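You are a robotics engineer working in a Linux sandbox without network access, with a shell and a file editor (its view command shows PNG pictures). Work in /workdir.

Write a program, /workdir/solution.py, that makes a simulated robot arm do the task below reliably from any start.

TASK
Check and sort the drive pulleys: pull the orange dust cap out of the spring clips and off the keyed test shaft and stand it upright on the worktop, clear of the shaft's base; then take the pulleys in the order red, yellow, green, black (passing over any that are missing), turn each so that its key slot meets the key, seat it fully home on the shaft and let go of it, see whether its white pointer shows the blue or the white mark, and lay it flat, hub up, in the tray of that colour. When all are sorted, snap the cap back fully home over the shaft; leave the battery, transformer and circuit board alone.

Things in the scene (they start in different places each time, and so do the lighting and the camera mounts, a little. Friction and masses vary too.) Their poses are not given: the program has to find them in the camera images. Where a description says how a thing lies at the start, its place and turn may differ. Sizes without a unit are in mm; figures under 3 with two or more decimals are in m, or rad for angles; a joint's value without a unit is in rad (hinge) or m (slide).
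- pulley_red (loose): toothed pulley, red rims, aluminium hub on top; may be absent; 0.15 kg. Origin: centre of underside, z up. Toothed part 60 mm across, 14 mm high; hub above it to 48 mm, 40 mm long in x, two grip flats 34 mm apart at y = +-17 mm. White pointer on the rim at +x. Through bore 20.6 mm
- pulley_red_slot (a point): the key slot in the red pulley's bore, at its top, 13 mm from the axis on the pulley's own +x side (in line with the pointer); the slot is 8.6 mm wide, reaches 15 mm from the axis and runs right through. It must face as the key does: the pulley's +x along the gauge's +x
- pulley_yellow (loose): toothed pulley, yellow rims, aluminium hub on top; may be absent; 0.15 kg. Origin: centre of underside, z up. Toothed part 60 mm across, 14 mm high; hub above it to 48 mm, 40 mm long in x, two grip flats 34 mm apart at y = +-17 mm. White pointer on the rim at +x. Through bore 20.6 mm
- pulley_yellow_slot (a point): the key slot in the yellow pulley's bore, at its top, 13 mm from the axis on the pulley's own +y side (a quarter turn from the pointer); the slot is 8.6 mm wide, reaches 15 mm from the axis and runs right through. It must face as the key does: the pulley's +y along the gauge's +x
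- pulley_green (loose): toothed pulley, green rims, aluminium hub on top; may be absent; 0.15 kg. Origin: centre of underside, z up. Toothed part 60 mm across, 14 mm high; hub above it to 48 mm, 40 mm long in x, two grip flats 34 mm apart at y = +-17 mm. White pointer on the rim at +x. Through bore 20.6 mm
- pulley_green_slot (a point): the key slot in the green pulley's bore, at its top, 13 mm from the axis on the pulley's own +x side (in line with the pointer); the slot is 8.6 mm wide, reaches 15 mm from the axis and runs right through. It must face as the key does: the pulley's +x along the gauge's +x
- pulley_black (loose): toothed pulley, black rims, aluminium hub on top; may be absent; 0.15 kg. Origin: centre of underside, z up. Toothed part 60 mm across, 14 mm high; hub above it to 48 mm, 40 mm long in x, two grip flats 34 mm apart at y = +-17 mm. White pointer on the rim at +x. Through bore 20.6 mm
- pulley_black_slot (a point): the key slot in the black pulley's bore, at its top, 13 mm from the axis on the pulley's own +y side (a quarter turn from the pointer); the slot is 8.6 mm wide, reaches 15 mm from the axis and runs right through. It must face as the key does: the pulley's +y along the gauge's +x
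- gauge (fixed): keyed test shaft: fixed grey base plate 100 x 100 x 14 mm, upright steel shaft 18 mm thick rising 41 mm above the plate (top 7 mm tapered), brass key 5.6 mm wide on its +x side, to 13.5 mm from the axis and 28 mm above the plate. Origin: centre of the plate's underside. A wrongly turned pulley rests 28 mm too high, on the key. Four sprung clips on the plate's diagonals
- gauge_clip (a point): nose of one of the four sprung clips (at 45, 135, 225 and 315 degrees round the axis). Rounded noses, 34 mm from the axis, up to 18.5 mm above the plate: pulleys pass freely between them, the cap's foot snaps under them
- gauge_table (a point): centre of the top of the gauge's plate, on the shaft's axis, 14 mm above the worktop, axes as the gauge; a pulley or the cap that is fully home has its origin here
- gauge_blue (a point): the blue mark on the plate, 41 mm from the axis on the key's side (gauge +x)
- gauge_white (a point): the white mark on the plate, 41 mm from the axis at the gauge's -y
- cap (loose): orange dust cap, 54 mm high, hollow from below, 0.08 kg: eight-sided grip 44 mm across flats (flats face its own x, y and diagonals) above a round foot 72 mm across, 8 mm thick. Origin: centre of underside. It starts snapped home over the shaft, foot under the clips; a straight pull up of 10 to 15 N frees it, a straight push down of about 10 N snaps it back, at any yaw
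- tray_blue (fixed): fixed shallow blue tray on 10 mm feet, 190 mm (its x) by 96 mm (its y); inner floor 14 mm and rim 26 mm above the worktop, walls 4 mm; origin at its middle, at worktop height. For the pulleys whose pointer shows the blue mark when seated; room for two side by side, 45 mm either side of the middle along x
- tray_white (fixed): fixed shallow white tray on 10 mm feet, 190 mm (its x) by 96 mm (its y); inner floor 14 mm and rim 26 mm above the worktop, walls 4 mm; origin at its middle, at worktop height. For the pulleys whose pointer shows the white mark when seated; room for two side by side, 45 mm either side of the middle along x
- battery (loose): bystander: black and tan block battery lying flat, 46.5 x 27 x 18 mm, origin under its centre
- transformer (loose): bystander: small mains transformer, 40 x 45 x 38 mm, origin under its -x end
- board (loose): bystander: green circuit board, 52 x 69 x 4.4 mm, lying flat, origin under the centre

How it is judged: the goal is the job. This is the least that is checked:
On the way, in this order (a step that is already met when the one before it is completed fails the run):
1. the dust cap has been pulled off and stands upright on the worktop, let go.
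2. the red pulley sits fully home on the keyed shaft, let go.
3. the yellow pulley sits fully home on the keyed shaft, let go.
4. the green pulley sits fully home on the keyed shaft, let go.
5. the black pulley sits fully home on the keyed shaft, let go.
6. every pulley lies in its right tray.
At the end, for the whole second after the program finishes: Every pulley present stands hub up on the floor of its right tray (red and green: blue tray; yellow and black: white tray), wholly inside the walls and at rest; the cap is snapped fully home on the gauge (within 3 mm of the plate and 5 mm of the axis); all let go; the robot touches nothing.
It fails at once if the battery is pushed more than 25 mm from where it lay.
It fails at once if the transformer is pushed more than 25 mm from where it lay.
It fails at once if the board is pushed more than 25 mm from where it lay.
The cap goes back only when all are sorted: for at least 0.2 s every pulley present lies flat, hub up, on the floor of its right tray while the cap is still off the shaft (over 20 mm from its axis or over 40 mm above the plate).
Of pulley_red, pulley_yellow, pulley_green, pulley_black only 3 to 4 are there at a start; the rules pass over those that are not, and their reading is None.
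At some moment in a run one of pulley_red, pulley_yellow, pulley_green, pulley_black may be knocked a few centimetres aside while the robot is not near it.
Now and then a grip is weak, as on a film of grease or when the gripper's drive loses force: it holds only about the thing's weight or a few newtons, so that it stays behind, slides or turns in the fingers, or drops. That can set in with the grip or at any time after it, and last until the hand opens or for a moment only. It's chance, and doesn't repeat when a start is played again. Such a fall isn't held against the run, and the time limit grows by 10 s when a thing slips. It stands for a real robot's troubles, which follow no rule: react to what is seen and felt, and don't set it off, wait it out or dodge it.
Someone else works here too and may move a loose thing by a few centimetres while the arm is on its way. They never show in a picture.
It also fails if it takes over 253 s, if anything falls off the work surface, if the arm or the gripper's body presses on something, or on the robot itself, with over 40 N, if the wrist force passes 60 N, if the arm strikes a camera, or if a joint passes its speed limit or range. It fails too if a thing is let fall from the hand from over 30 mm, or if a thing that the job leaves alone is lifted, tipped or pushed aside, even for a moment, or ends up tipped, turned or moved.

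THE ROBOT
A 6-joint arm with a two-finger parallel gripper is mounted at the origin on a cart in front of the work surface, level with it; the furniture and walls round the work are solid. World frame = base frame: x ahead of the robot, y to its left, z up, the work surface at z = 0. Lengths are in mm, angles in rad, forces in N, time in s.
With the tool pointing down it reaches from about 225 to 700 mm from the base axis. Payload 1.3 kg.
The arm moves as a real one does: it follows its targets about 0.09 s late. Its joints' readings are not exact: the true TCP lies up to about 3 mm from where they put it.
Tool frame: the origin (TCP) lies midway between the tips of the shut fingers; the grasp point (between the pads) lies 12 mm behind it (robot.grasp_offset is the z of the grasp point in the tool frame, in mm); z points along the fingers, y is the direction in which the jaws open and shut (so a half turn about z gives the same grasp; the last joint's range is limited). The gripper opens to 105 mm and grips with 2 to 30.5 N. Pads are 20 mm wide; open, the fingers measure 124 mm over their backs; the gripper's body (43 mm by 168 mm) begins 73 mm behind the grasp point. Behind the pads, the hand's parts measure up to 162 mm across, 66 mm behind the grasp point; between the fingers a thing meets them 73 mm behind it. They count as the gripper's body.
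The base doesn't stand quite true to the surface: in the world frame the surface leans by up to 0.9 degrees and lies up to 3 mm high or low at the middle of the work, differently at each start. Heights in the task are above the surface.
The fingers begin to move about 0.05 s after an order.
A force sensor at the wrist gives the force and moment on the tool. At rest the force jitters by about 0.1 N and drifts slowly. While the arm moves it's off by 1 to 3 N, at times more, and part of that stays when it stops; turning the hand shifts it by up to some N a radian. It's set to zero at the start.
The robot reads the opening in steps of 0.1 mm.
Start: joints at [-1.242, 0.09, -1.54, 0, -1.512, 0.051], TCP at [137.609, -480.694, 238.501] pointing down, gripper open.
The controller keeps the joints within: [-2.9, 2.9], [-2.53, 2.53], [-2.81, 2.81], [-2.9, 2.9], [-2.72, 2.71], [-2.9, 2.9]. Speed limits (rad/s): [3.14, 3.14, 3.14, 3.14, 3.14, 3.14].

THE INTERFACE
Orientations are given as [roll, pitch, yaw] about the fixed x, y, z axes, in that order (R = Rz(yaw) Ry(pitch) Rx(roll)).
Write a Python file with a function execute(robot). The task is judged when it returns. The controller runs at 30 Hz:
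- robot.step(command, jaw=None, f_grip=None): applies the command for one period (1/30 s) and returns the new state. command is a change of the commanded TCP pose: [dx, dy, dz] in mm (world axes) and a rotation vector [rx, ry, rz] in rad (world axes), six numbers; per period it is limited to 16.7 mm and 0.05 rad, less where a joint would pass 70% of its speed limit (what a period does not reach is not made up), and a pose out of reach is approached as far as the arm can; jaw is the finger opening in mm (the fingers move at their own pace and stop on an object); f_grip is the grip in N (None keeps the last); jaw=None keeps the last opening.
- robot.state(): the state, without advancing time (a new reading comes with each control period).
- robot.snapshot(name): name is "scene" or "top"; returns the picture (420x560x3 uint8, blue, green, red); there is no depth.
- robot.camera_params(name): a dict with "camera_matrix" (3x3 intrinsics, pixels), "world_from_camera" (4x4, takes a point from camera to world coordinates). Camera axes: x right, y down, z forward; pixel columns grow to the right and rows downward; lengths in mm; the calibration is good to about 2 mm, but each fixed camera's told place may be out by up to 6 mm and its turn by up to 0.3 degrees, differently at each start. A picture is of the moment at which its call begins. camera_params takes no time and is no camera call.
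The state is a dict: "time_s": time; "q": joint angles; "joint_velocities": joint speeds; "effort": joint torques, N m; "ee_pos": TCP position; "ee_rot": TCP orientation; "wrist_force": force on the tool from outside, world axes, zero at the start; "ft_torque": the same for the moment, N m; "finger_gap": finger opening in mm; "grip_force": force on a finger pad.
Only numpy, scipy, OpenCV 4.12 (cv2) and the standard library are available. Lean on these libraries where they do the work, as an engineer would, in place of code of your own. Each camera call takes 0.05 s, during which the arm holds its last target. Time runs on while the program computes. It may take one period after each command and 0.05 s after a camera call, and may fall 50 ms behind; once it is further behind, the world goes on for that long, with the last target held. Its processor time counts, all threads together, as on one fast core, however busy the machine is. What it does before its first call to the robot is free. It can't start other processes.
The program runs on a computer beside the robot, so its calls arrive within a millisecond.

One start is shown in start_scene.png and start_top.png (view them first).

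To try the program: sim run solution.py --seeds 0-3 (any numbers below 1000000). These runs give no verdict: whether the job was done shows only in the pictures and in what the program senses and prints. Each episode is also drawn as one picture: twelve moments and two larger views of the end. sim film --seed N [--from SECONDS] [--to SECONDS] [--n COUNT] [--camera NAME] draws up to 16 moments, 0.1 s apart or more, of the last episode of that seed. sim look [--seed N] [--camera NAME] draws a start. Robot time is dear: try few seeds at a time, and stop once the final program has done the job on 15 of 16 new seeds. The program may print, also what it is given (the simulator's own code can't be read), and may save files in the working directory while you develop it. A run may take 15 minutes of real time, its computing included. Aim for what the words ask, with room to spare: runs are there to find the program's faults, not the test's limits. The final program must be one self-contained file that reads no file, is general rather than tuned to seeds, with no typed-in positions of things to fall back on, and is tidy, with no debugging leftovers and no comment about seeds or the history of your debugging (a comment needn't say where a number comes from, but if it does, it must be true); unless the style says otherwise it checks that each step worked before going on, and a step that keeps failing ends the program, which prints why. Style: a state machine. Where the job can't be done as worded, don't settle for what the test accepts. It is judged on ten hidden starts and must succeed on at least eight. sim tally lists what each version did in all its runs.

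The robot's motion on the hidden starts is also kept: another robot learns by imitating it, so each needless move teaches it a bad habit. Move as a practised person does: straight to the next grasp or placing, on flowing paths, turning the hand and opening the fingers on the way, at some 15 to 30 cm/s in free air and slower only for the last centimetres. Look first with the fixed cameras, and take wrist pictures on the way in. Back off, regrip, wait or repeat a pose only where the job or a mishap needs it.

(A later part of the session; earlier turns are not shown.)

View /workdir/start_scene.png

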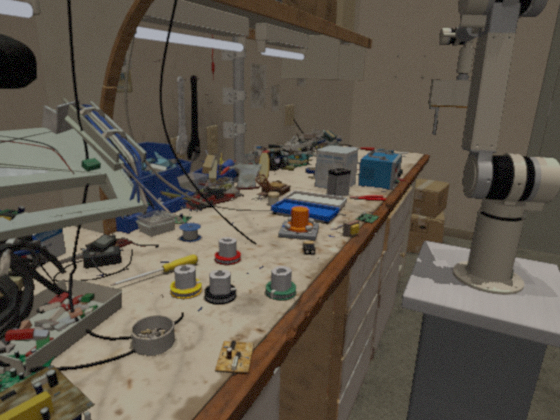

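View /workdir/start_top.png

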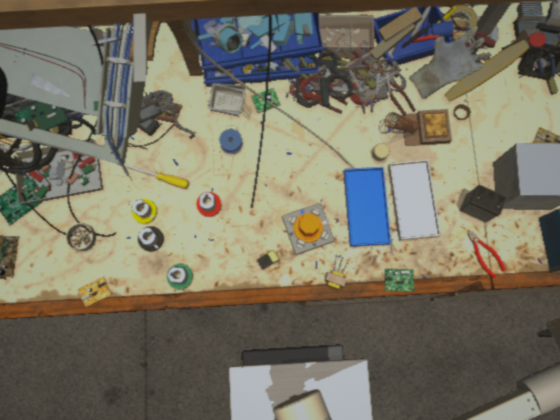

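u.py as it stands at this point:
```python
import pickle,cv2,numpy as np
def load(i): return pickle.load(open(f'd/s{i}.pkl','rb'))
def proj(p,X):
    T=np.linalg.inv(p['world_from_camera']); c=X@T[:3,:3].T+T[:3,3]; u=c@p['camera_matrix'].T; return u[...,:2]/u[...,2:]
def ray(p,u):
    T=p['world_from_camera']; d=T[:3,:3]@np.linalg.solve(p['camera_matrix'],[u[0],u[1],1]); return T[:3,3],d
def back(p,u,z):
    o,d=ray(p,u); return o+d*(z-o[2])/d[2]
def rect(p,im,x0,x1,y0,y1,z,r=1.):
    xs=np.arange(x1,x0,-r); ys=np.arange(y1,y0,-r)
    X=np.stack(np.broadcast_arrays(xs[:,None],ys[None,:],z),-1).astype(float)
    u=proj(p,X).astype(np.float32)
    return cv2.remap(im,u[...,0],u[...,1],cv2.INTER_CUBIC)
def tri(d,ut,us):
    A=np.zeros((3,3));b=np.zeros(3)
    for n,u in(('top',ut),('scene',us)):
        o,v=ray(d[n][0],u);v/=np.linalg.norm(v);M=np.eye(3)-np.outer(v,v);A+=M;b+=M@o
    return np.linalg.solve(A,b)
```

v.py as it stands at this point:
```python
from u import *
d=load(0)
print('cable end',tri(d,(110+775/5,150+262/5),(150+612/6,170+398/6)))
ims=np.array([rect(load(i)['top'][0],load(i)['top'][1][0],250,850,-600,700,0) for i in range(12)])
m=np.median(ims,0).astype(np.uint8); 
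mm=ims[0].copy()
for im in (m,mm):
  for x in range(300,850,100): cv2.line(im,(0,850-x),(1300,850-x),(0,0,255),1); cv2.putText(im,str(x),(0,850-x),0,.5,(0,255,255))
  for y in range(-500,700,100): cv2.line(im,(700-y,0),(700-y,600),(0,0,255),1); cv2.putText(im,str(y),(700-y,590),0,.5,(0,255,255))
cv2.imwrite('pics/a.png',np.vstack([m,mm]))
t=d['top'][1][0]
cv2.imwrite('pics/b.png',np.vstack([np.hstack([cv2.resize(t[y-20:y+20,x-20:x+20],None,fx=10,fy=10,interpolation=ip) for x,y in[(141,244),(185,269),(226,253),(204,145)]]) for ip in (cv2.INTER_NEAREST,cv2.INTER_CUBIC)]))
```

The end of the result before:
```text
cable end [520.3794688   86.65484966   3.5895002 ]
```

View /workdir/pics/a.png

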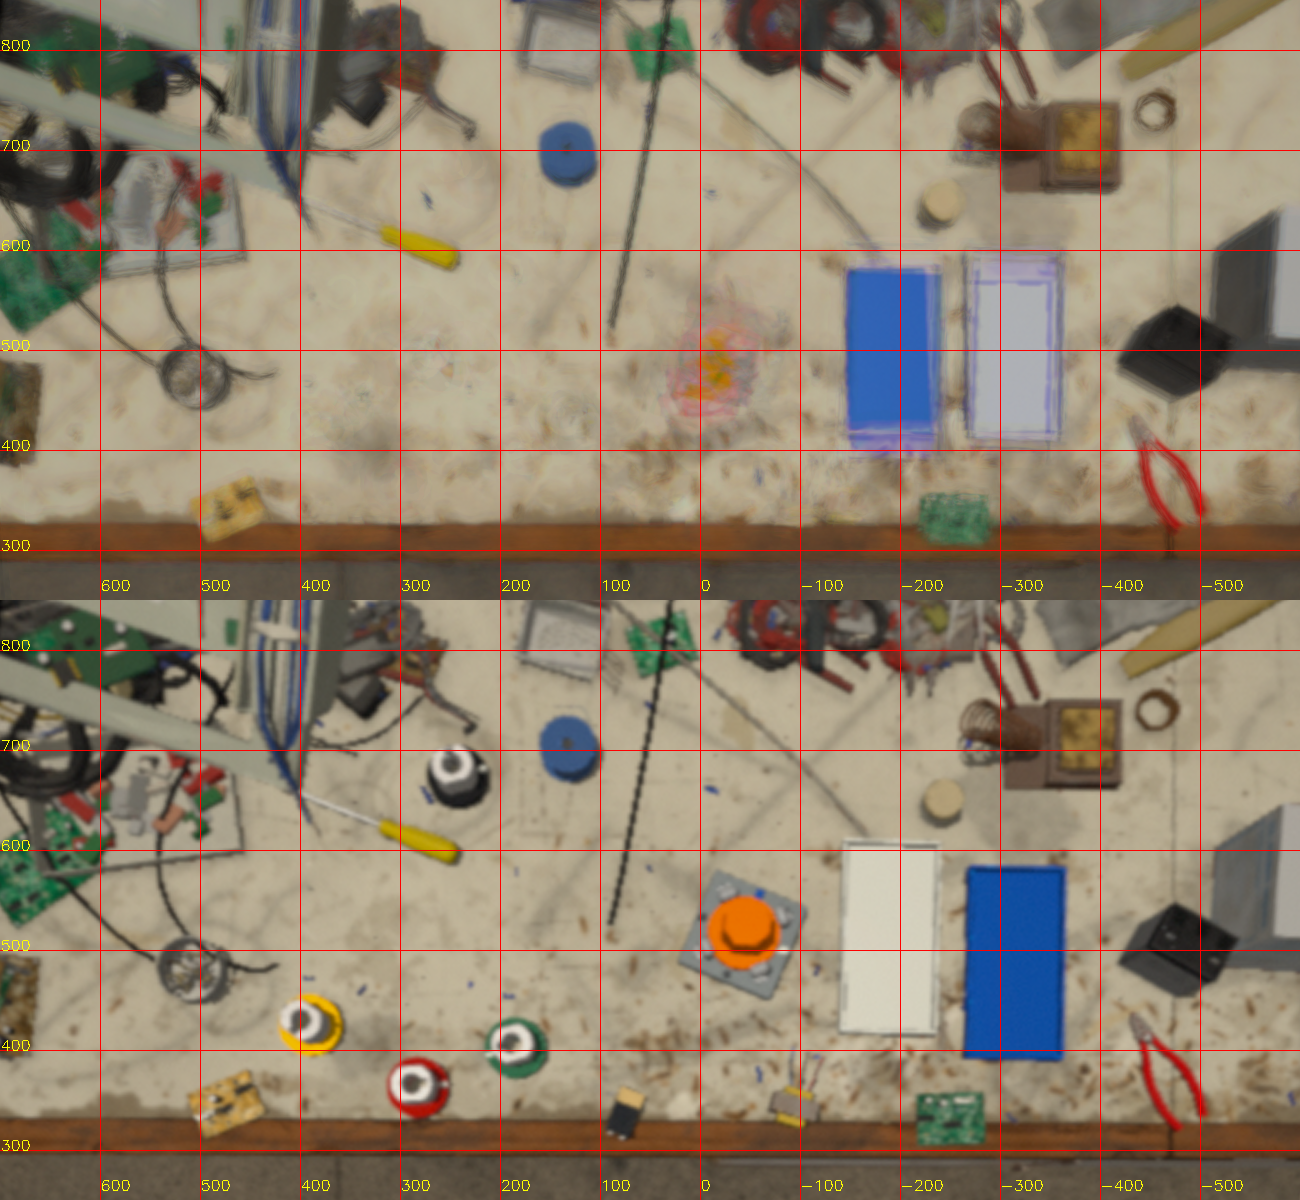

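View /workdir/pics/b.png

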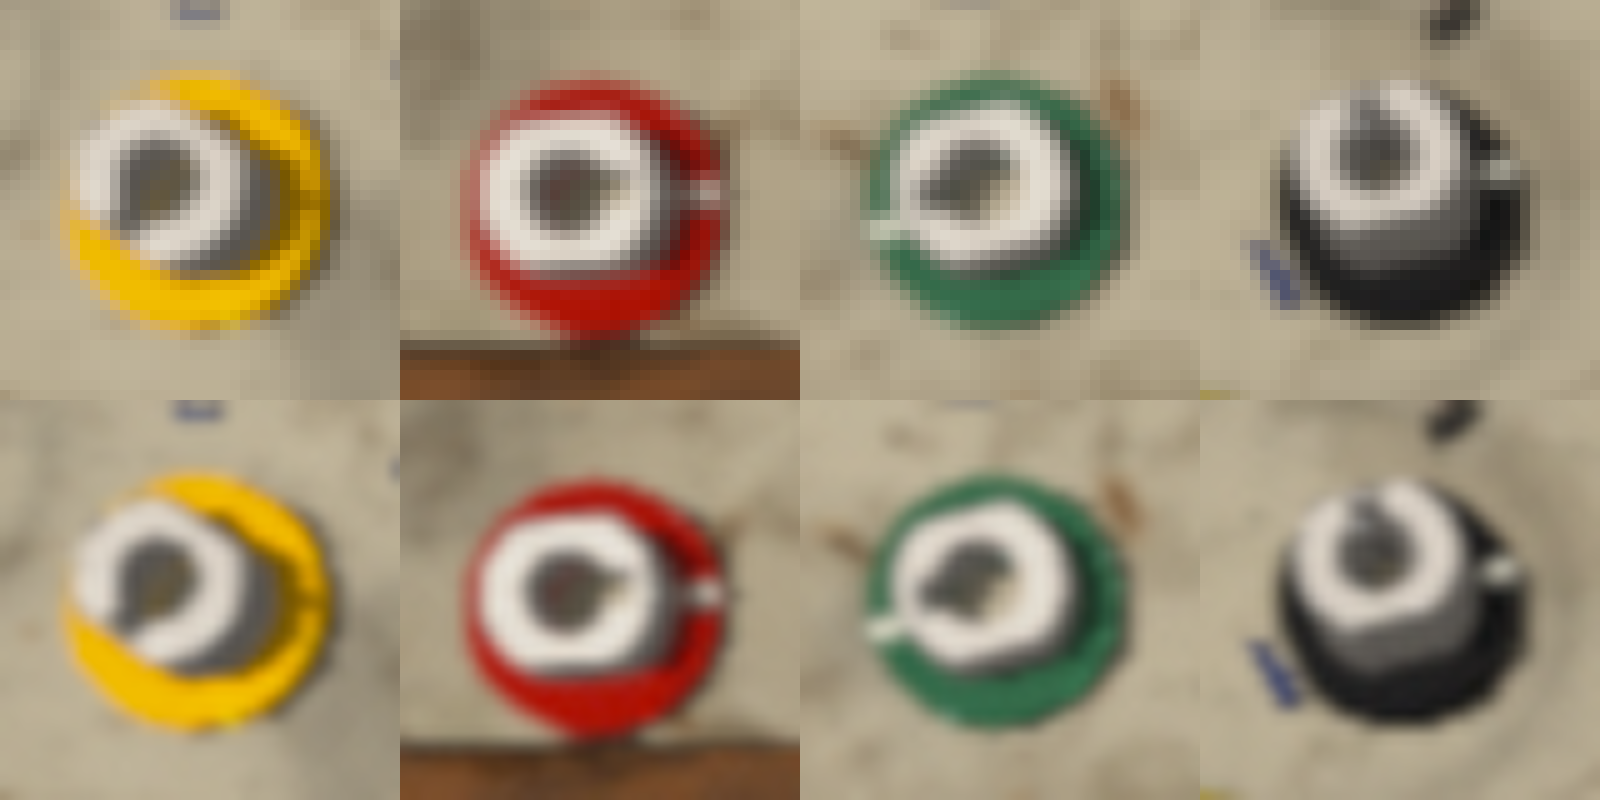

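```bash
cd /workdir; cat > v.py <<'E'
from u import *
rows=[]
for i in range(12):
    d=load(i);p,ims=d['top'];im=ims[0]
    r=rect(p,im,380,620,-120,120,14,2.)
    h=cv2.cvtColor(r,cv2.COLOR_BGR2HSV); m=((h[...,0]<25)&(h[...,1]>170)&(h[...,2]>120)).astype(np.float32)
    k=cv2.blur(m,(25,25));y,x=np.unravel_index(k.argmax(),k.shape);X=620-2*y;Y=120-2*x
    rows.append(rect(p,im,X-80,X+80,Y-80,Y+80,14,.4)); print(i,X,Y,h[y,x],np.median(r.reshape(-1,3),0))
cv2.imwrite('pics/a.png',np.vstack([np.hstack(rows[i*4:i*4+4]) for i in range(3)]))
# spread of told calibration from fixed clutter
ims=[cv2.cvtColor(rect(load(i)['top'][0],load(i)['top'][1][0],250,850,-600,700,0),cv2.COLOR_BGR2GRAY) for i in range(12)]
for X,Y in((340,475),(375,-470),(600,280)):
    y,x=850-X,700-Y;t=ims[0][y-45:y+45,x-55:x+55];o=[]
    for im in ims:
        r=cv2.matchTemplate(im[y-65:y+65,x-75:x+75],t,cv2.TM_CCOEFF_NORMED);o.append(np.array(np.unravel_index(r.argmax(),r.shape))-20)
    o=np.array(o);print((o-o.mean(0)).T.round())
E
python3 v.py
```

View /workdir/pics/a.png

```text
0 514 -38 [ 15 255 235] [133. 158. 173.]
1 448 -18 [ 15 255 224] [123. 155. 175.]
2 488 -30 [ 15 255 240] [137. 159. 174.]
3 464 -10 [ 15 255 227] [134. 162. 179.]
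4 568 -48 [ 19 255 191] [146. 174. 185.]
5 500 -32 [ 19 255 188] [139. 171. 183.]
6 542 -8 [ 19 201 171] [134. 153. 164.]
7 492 -2 [ 19 255 181] [124. 147. 160.]
8 478 4 [ 20 255 196] [138. 176. 191.]
9 452 2 [ 15 250 234] [136. 164. 184.]
10 522 -10 [ 20 223 204] [142. 168. 184.]
11 438 14 [ 13 255 212] [131. 153. 168.]
[[-6.  4.  2. -6.  4. -0.  0. -0.  0. -0. -8. 10.]
 [-2. -6.  6. -2.  0.  0.  2. -2.  2. -4. -0.  4.]]
[[-3.  3. -2. -5.  7.  3. -4. -4.  0.  0. -7.  8.]
 [ 1. -8.  5. -1. -1. -3.  5. -2.  4. -4.  0.  2.]]
[[-6.  6. -0. -7.  6. -0. -1. -3. -0. -1. -5. 13.]
 [ 1. -8.  4.  1.  0.  0. -1. -2.  2. -3. -2.  3.]]
```

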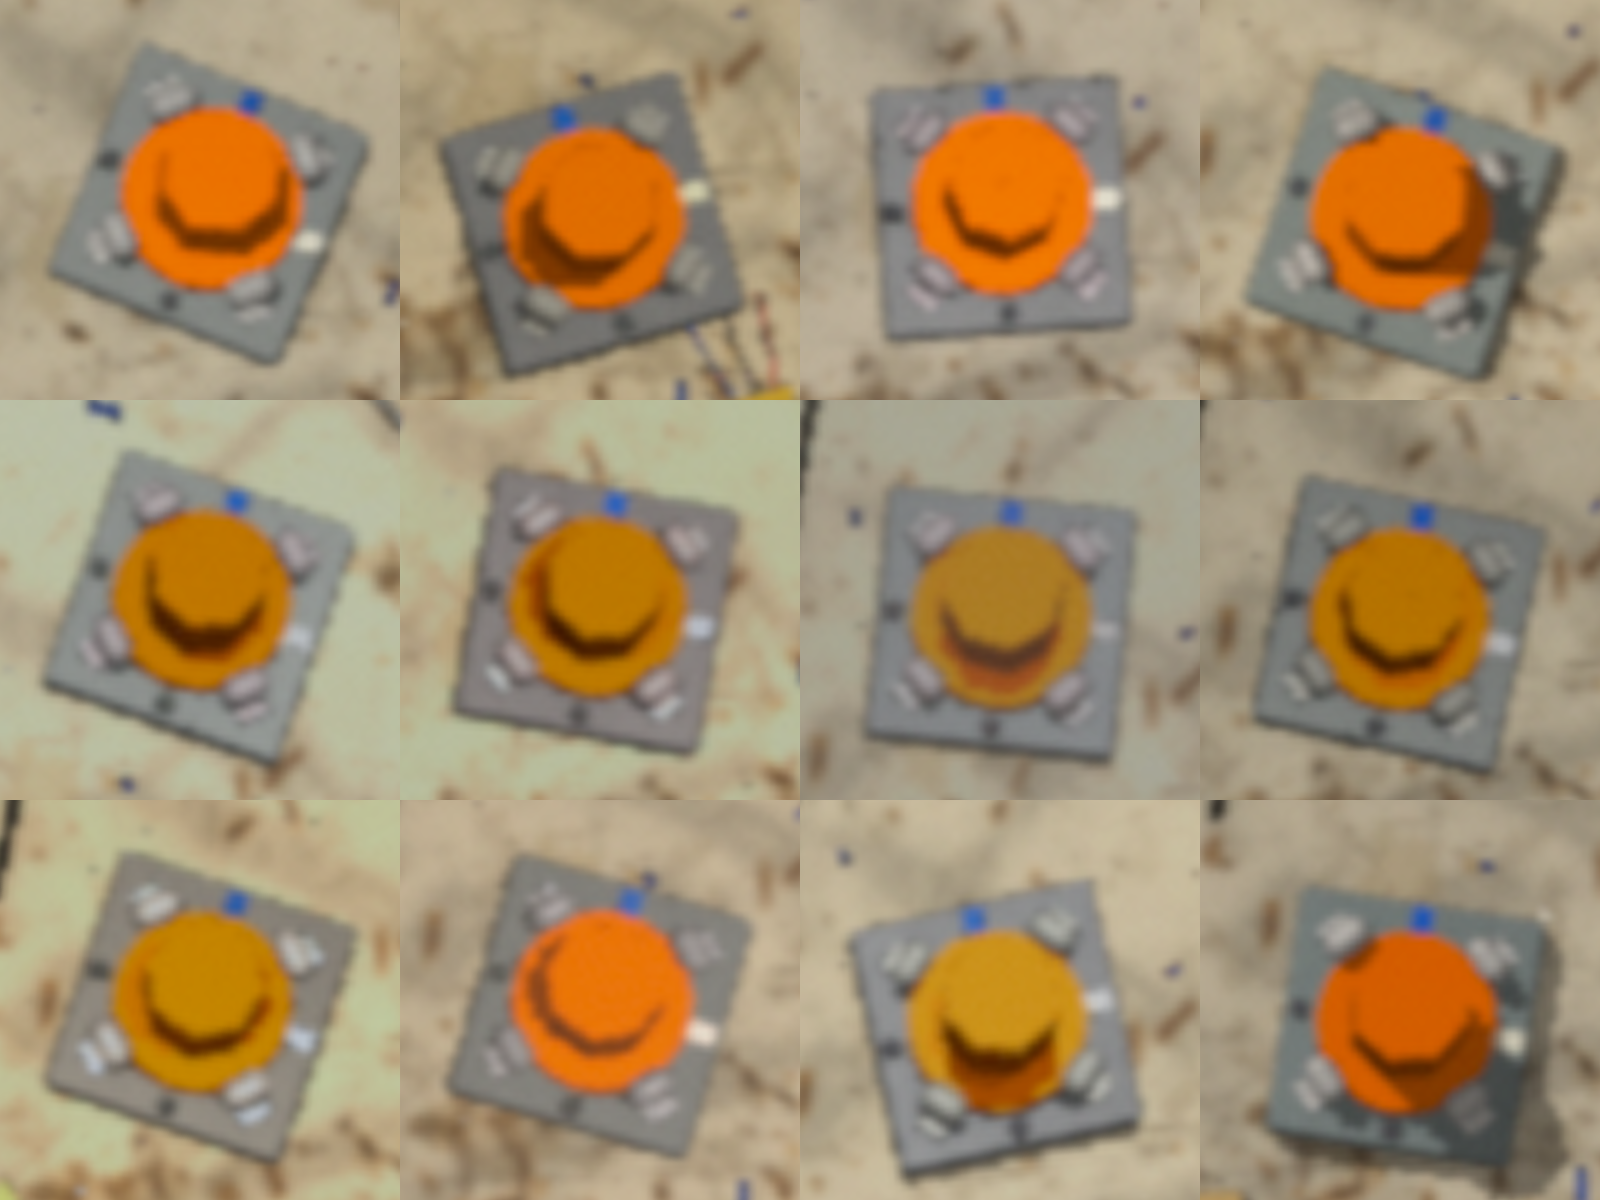

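```bash
cd /workdir; cat > probe2.py <<'E'
import numpy as np, cv2, pickle
from scipy.spatial.transform import Rotation as Ro
def execute(robot):
    s=robot.state(); P=np.array(s['ee_pos']); R=Ro.from_euler('xyz',s['ee_rot'])
    log=[];shots=[]
    def go(p,yaw,jaw=None,tilt=0,v=200):
        nonlocal P,R
        p=np.array(p,float);R1=Ro.from_euler('xyz',[np.pi,tilt,yaw]);rv=(R1*R.inv()).as_rotvec()
        n=int(max(np.linalg.norm(p-P)/v,np.linalg.norm(rv)/.9)*30)+8
        u=np.linspace(0,1,n+1);u=np.diff(u*u*(3-2*u))
        for k,w in enumerate(list(u)+[0]*12):
            s=robot.step(np.r_[(p-P)*w,rv*w],jaw=jaw);s['cmd']=P+(p-P)*u[:k+1].sum();log.append(s)
        P,R=p,R1
        print(p,s['ee_pos'].round(2),s['ee_rot'].round(3),s['q'].round(2),s['wrist_force'].round(2),s['finger_gap'])
        shots.append((robot.state(),robot.snapshot('scene'),robot.snapshot('top')))
    go([380,-330,200],-1.0,70)
    go([480,-150,150],-0.5)
    go([514,-38,110],0)
    go([514,-38,110],1.57,tilt=0)
    go([480,200,100],0.8,tilt=0)
    go([480,200,120],0.,tilt=-.2)
    go([640,235,110],0.3)
    go([675,245,110],0.3)
    go([690,250,110],0.3)
    go([450,100,150],-1.5,0)
    pickle.dump((log,shots,{n:robot.camera_params(n) for n in('top','scene')}),open('/workdir/k.pkl','wb'))
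E
sim run probe2.py --seeds 0; cat > v.py <<'E'
from u import *
log,shots,cp=pickle.load(open('k.pkl','rb'))
for j,n in((1,'scene'),(2,'top')):
  o=[]
  for s in shots[:6]+shots[-2:]:
    u=proj(cp[n],s[0]['ee_pos']+[0,0,50]).astype(int); o.append(cv2.resize(cv2.getRectSubPix(s[j],(130,150),(float(u[0]),float(u[1]))),None,fx=3.5,fy=3.5,interpolation=cv2.INTER_CUBIC))
  cv2.imwrite(f'pics/{n}.png',np.vstack([np.hstack(o[:4]),np.hstack(o[4:])]))
E
python3 v.py
```

View /workdir/pics/scene.png

View /workdir/pics/top.png

```text
seed 0: ran (18.87 s)
  peaks (forces smoothed over 0.04 s; joint_speed as a share of its limit): {'wrist_N': 0.72, 'joint_speed': 0.41}
  printed:
    [ 380. -330.  200.] [ 380.22 -330.44  201.32] [-3.141e+00 -3.000e-03 -1.000e+00] [-0.66  0.11 -1.6  -0.   -1.43  0.33] [-1.29  0.12 -0.19] 70.0
    [ 480. -150.  150.] [ 480.11 -150.51  151.3 ] [ 3.141e+00 -3.000e-03 -4.990e-01] [-0.25  0.14 -1.68 -0.   -1.32  0.25] [-3.47 -0.94 -0.37] 70.0
    [514. -38. 110.] [514.08 -38.38 110.99] [-3.141e+00 -2.000e-03  0.000e+00] [-0.03  0.21 -1.69  0.   -1.25 -0.03] [-4.85 -2.59 -0.04] 70.0
    [514. -38. 110.] [514.31 -38.57 111.35] [ 3.141e+00 -3.000e-03  1.570e+00] [-0.03  0.21 -1.68  0.   -1.25 -1.6 ] [-2.73 -8.34 -0.12] 70.0
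    [480. 200. 100.] [480.11 198.86 101.2 ] [-3.141e+00 -2.000e-03  7.990e-01] [ 0.44  0.23 -1.68  0.   -1.23 -0.36] [-5.22 -6.02 -0.21] 70.0
    [480. 200. 120.] [480.48 199.56 121.18] [ 3.142 -0.203  0.   ] [ 0.49  0.07 -1.84 -0.11 -1.06  0.54] [-4.94 -2.53 -0.91] 70.0
    [640. 235. 110.] [639.77 234.63 111.98] [ 3.141 -0.004  0.301] [ 0.39  0.71 -1.02 -0.   -1.41  0.09] [-5.16 -3.86  0.31] 70.0
    [675. 245. 110.] [675.29 244.24 110.66] [ 3.141e+00 -2.000e-03  3.000e-01] [ 0.38  0.86 -0.81 -0.   -1.48  0.08] [-5.43 -3.85 -0.02] 70.0
    [690. 250. 110.] [690.06 249.41 111.74] [-3.141e+00 -3.000e-03  3.000e-01] [ 0.38  0.93 -0.7  -0.   -1.51  0.08] [-5.3  -3.76 -0.01] 70.0
    [450. 100. 150.] [450.37  99.44 151.18] [ 3.141e+00 -3.000e-03 -1.500e+00] [ 0.27  0.01 -1.81 -0.   -1.32  1.77] [ 0.96 -0.47 -0.18] 0.5
seed 0 drawn, picture: /workdir/pics/film_13_0.png
1 run
```

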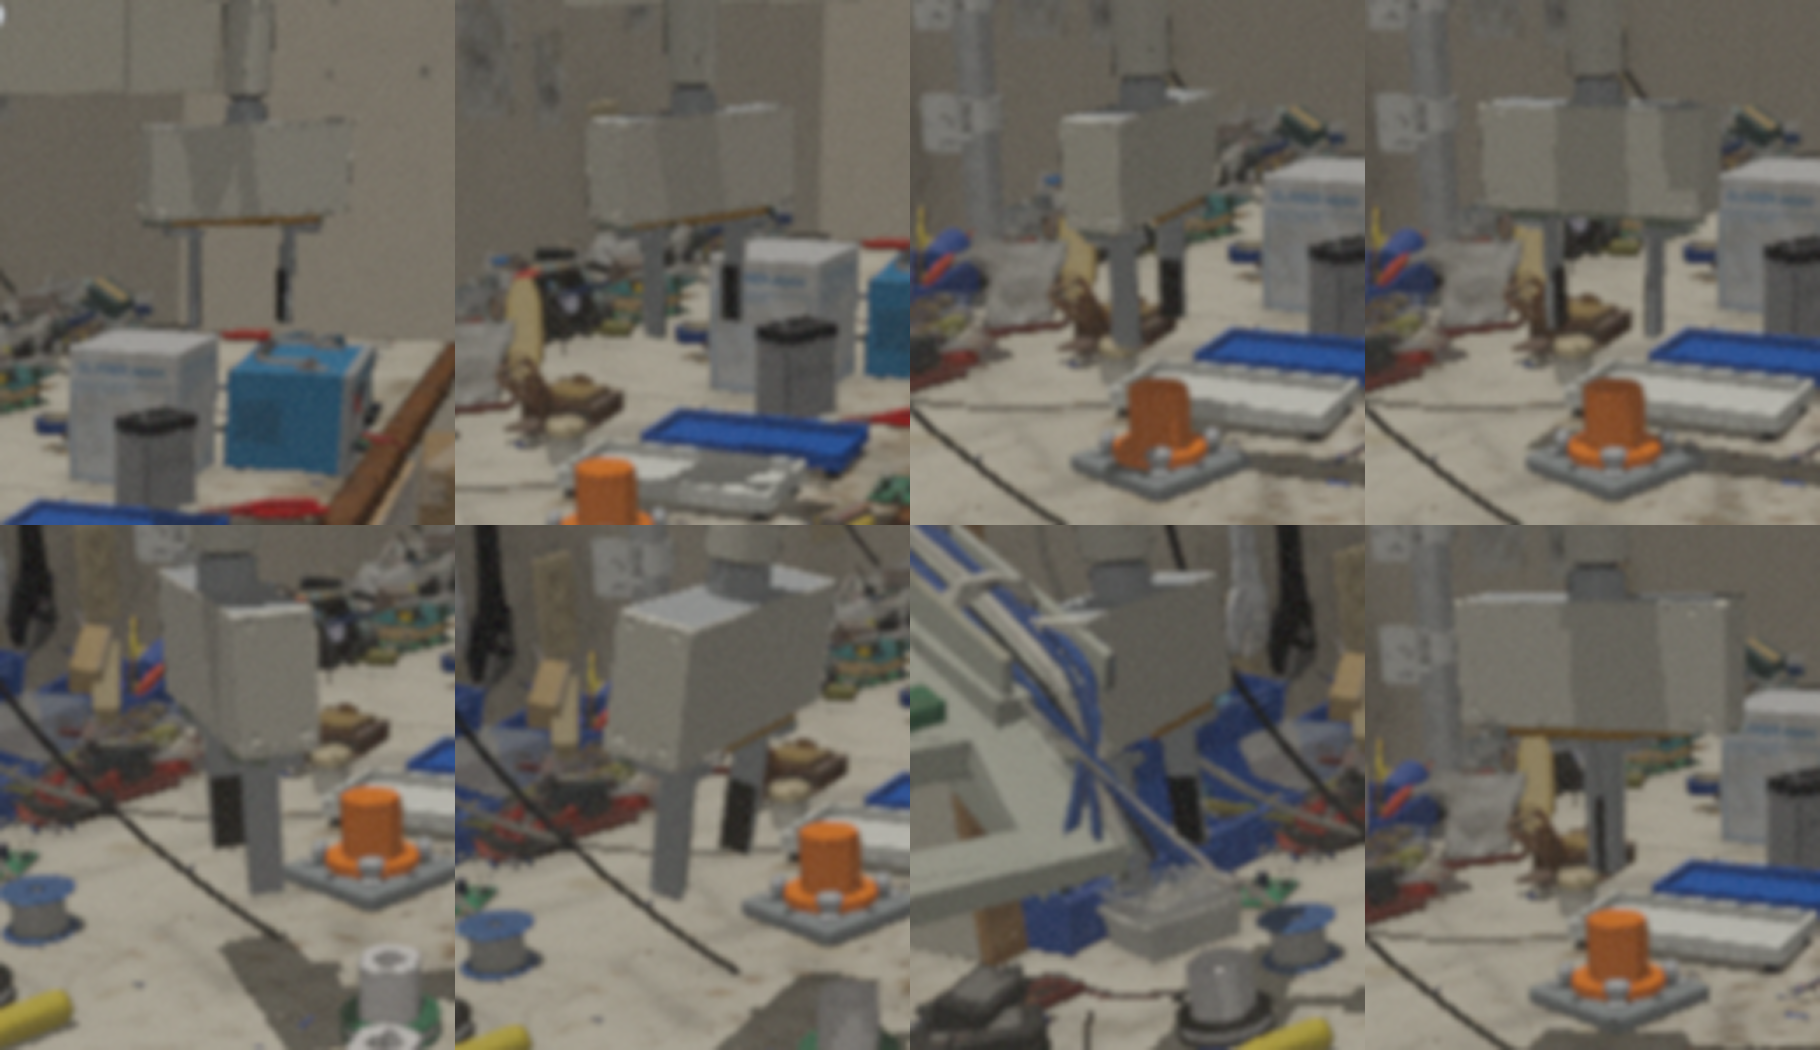

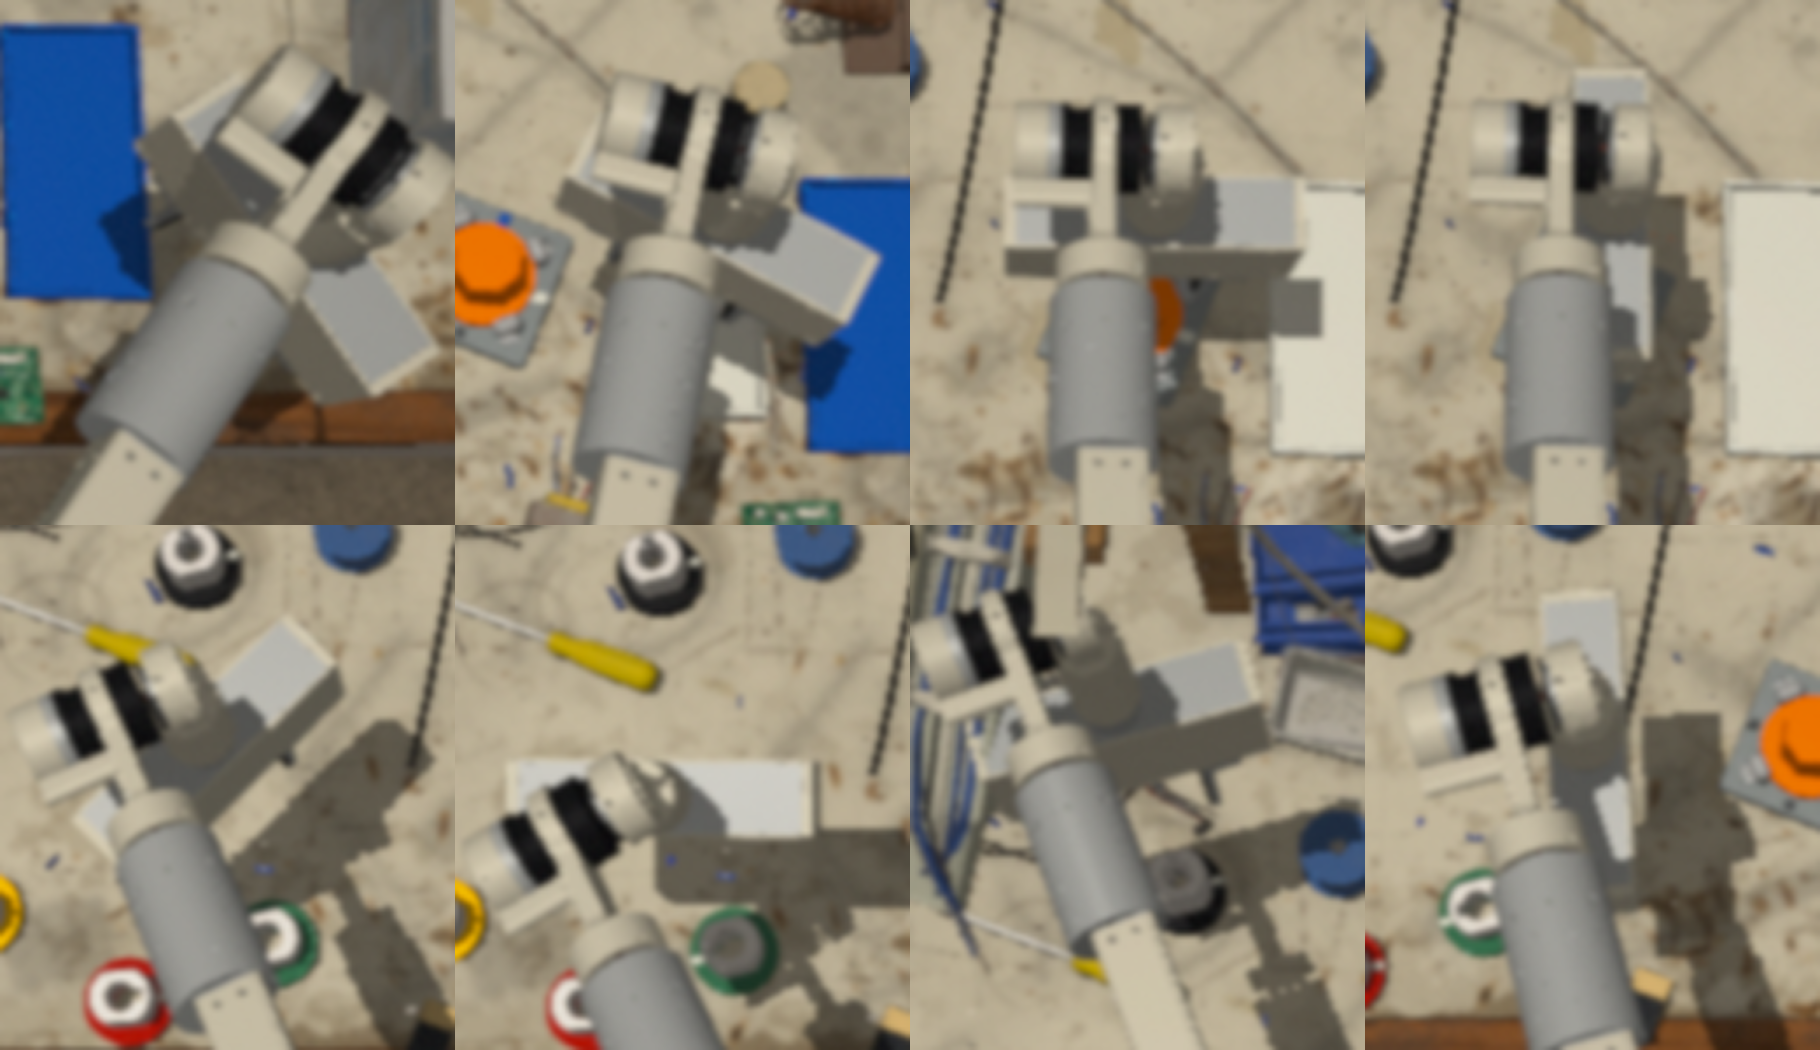

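```bash
cd /workdir; cat > v.py <<'E'
from u import *
from scipy.spatial.transform import Rotation as Ro
from scipy.optimize import least_squares
import itertools
np.set_printoptions(precision=3,suppress=True,linewidth=160)
log,shots,cp=pickle.load(open('k.pkl','rb'))
Q=np.array([s['q'] for s in log]);P=np.array([s['ee_pos'] for s in log]);R=Ro.from_euler('xyz',[s['ee_rot'] for s in log]).as_matrix()
def rot(a,q): return Ro.from_rotvec(np.outer(q,a)).as_matrix()
best=[]
for sg in itertools.product((1,-1),repeat=5):
    ax=[(0,0,1),(0,sg[0],0),(0,sg[1],0),(0,0,sg[2]),(0,sg[3],0),(0,0,sg[4])]
    M=[];A=np.eye(3)
    for i in range(6): A=A@rot(np.array(ax[i],float),Q[:,i]);M.append(A)
    E=A.transpose(0,2,1)@R; best.append((E.std(0).sum(),sg,E.mean(0),M))
e,sg,E,M=min(best,key=lambda t:t[0]);print(e,sg,E)
# offsets: z0; link1 x,y; link2 x,z; link3 x,z ; link4 y; link5 x,y,z ; link6 x y
cols=[np.tile([0,0,1.],(len(Q),1))]+[M[i][:,:,j] for i,j in[(0,0),(0,1),(1,0),(1,2),(2,0),(2,2),(3,0),(3,1),(4,0),(4,2),(5,0),(5,1)]]
A=np.stack(cols,-1).reshape(-1,len(cols));x=np.linalg.lstsq(A,P.ravel(),rcond=None)[0];print(x,np.abs(A@x-P.ravel()).max())
C=np.array([s['cmd'] for s in log]);F=np.array([s['wrist_force'] for s in log])
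import matplotlib;matplotlib.use('Agg');import matplotlib.pyplot as pl
f,a=pl.subplots(4,figsize=(16,12));a[0].plot(P-C);a[1].plot((P[3:]-.7*C[:-3]-.3*C[1:-2]));a[2].plot(F);a[3].plot([s['finger_gap'] for s in log]);pl.savefig('pics/a.png')
E
python3 v.py
```

View /workdir/pics/a.png

```text
1.922747203679904e-15 (1, -1, 1, -1, 1) [[-1. -0.  0.]
 [ 0. -1.  0.]
 [ 0.  0.  1.]]
[223.41  -0.    10.    -0.   328.72  -0.   470.52  -0.   -35.23  -0.   284.4    0.    -0.  ] 4.831690603168681e-13
Traceback (most recent call last):
  File "/workdir/v.py", line 20, in <module>
    import matplotlib;matplotlib.use('Agg');import matplotlib.pyplot as pl
    ^^^^^^^^^^^^^^^^^
ModuleNotFoundError: No module named 'matplotlib'
```

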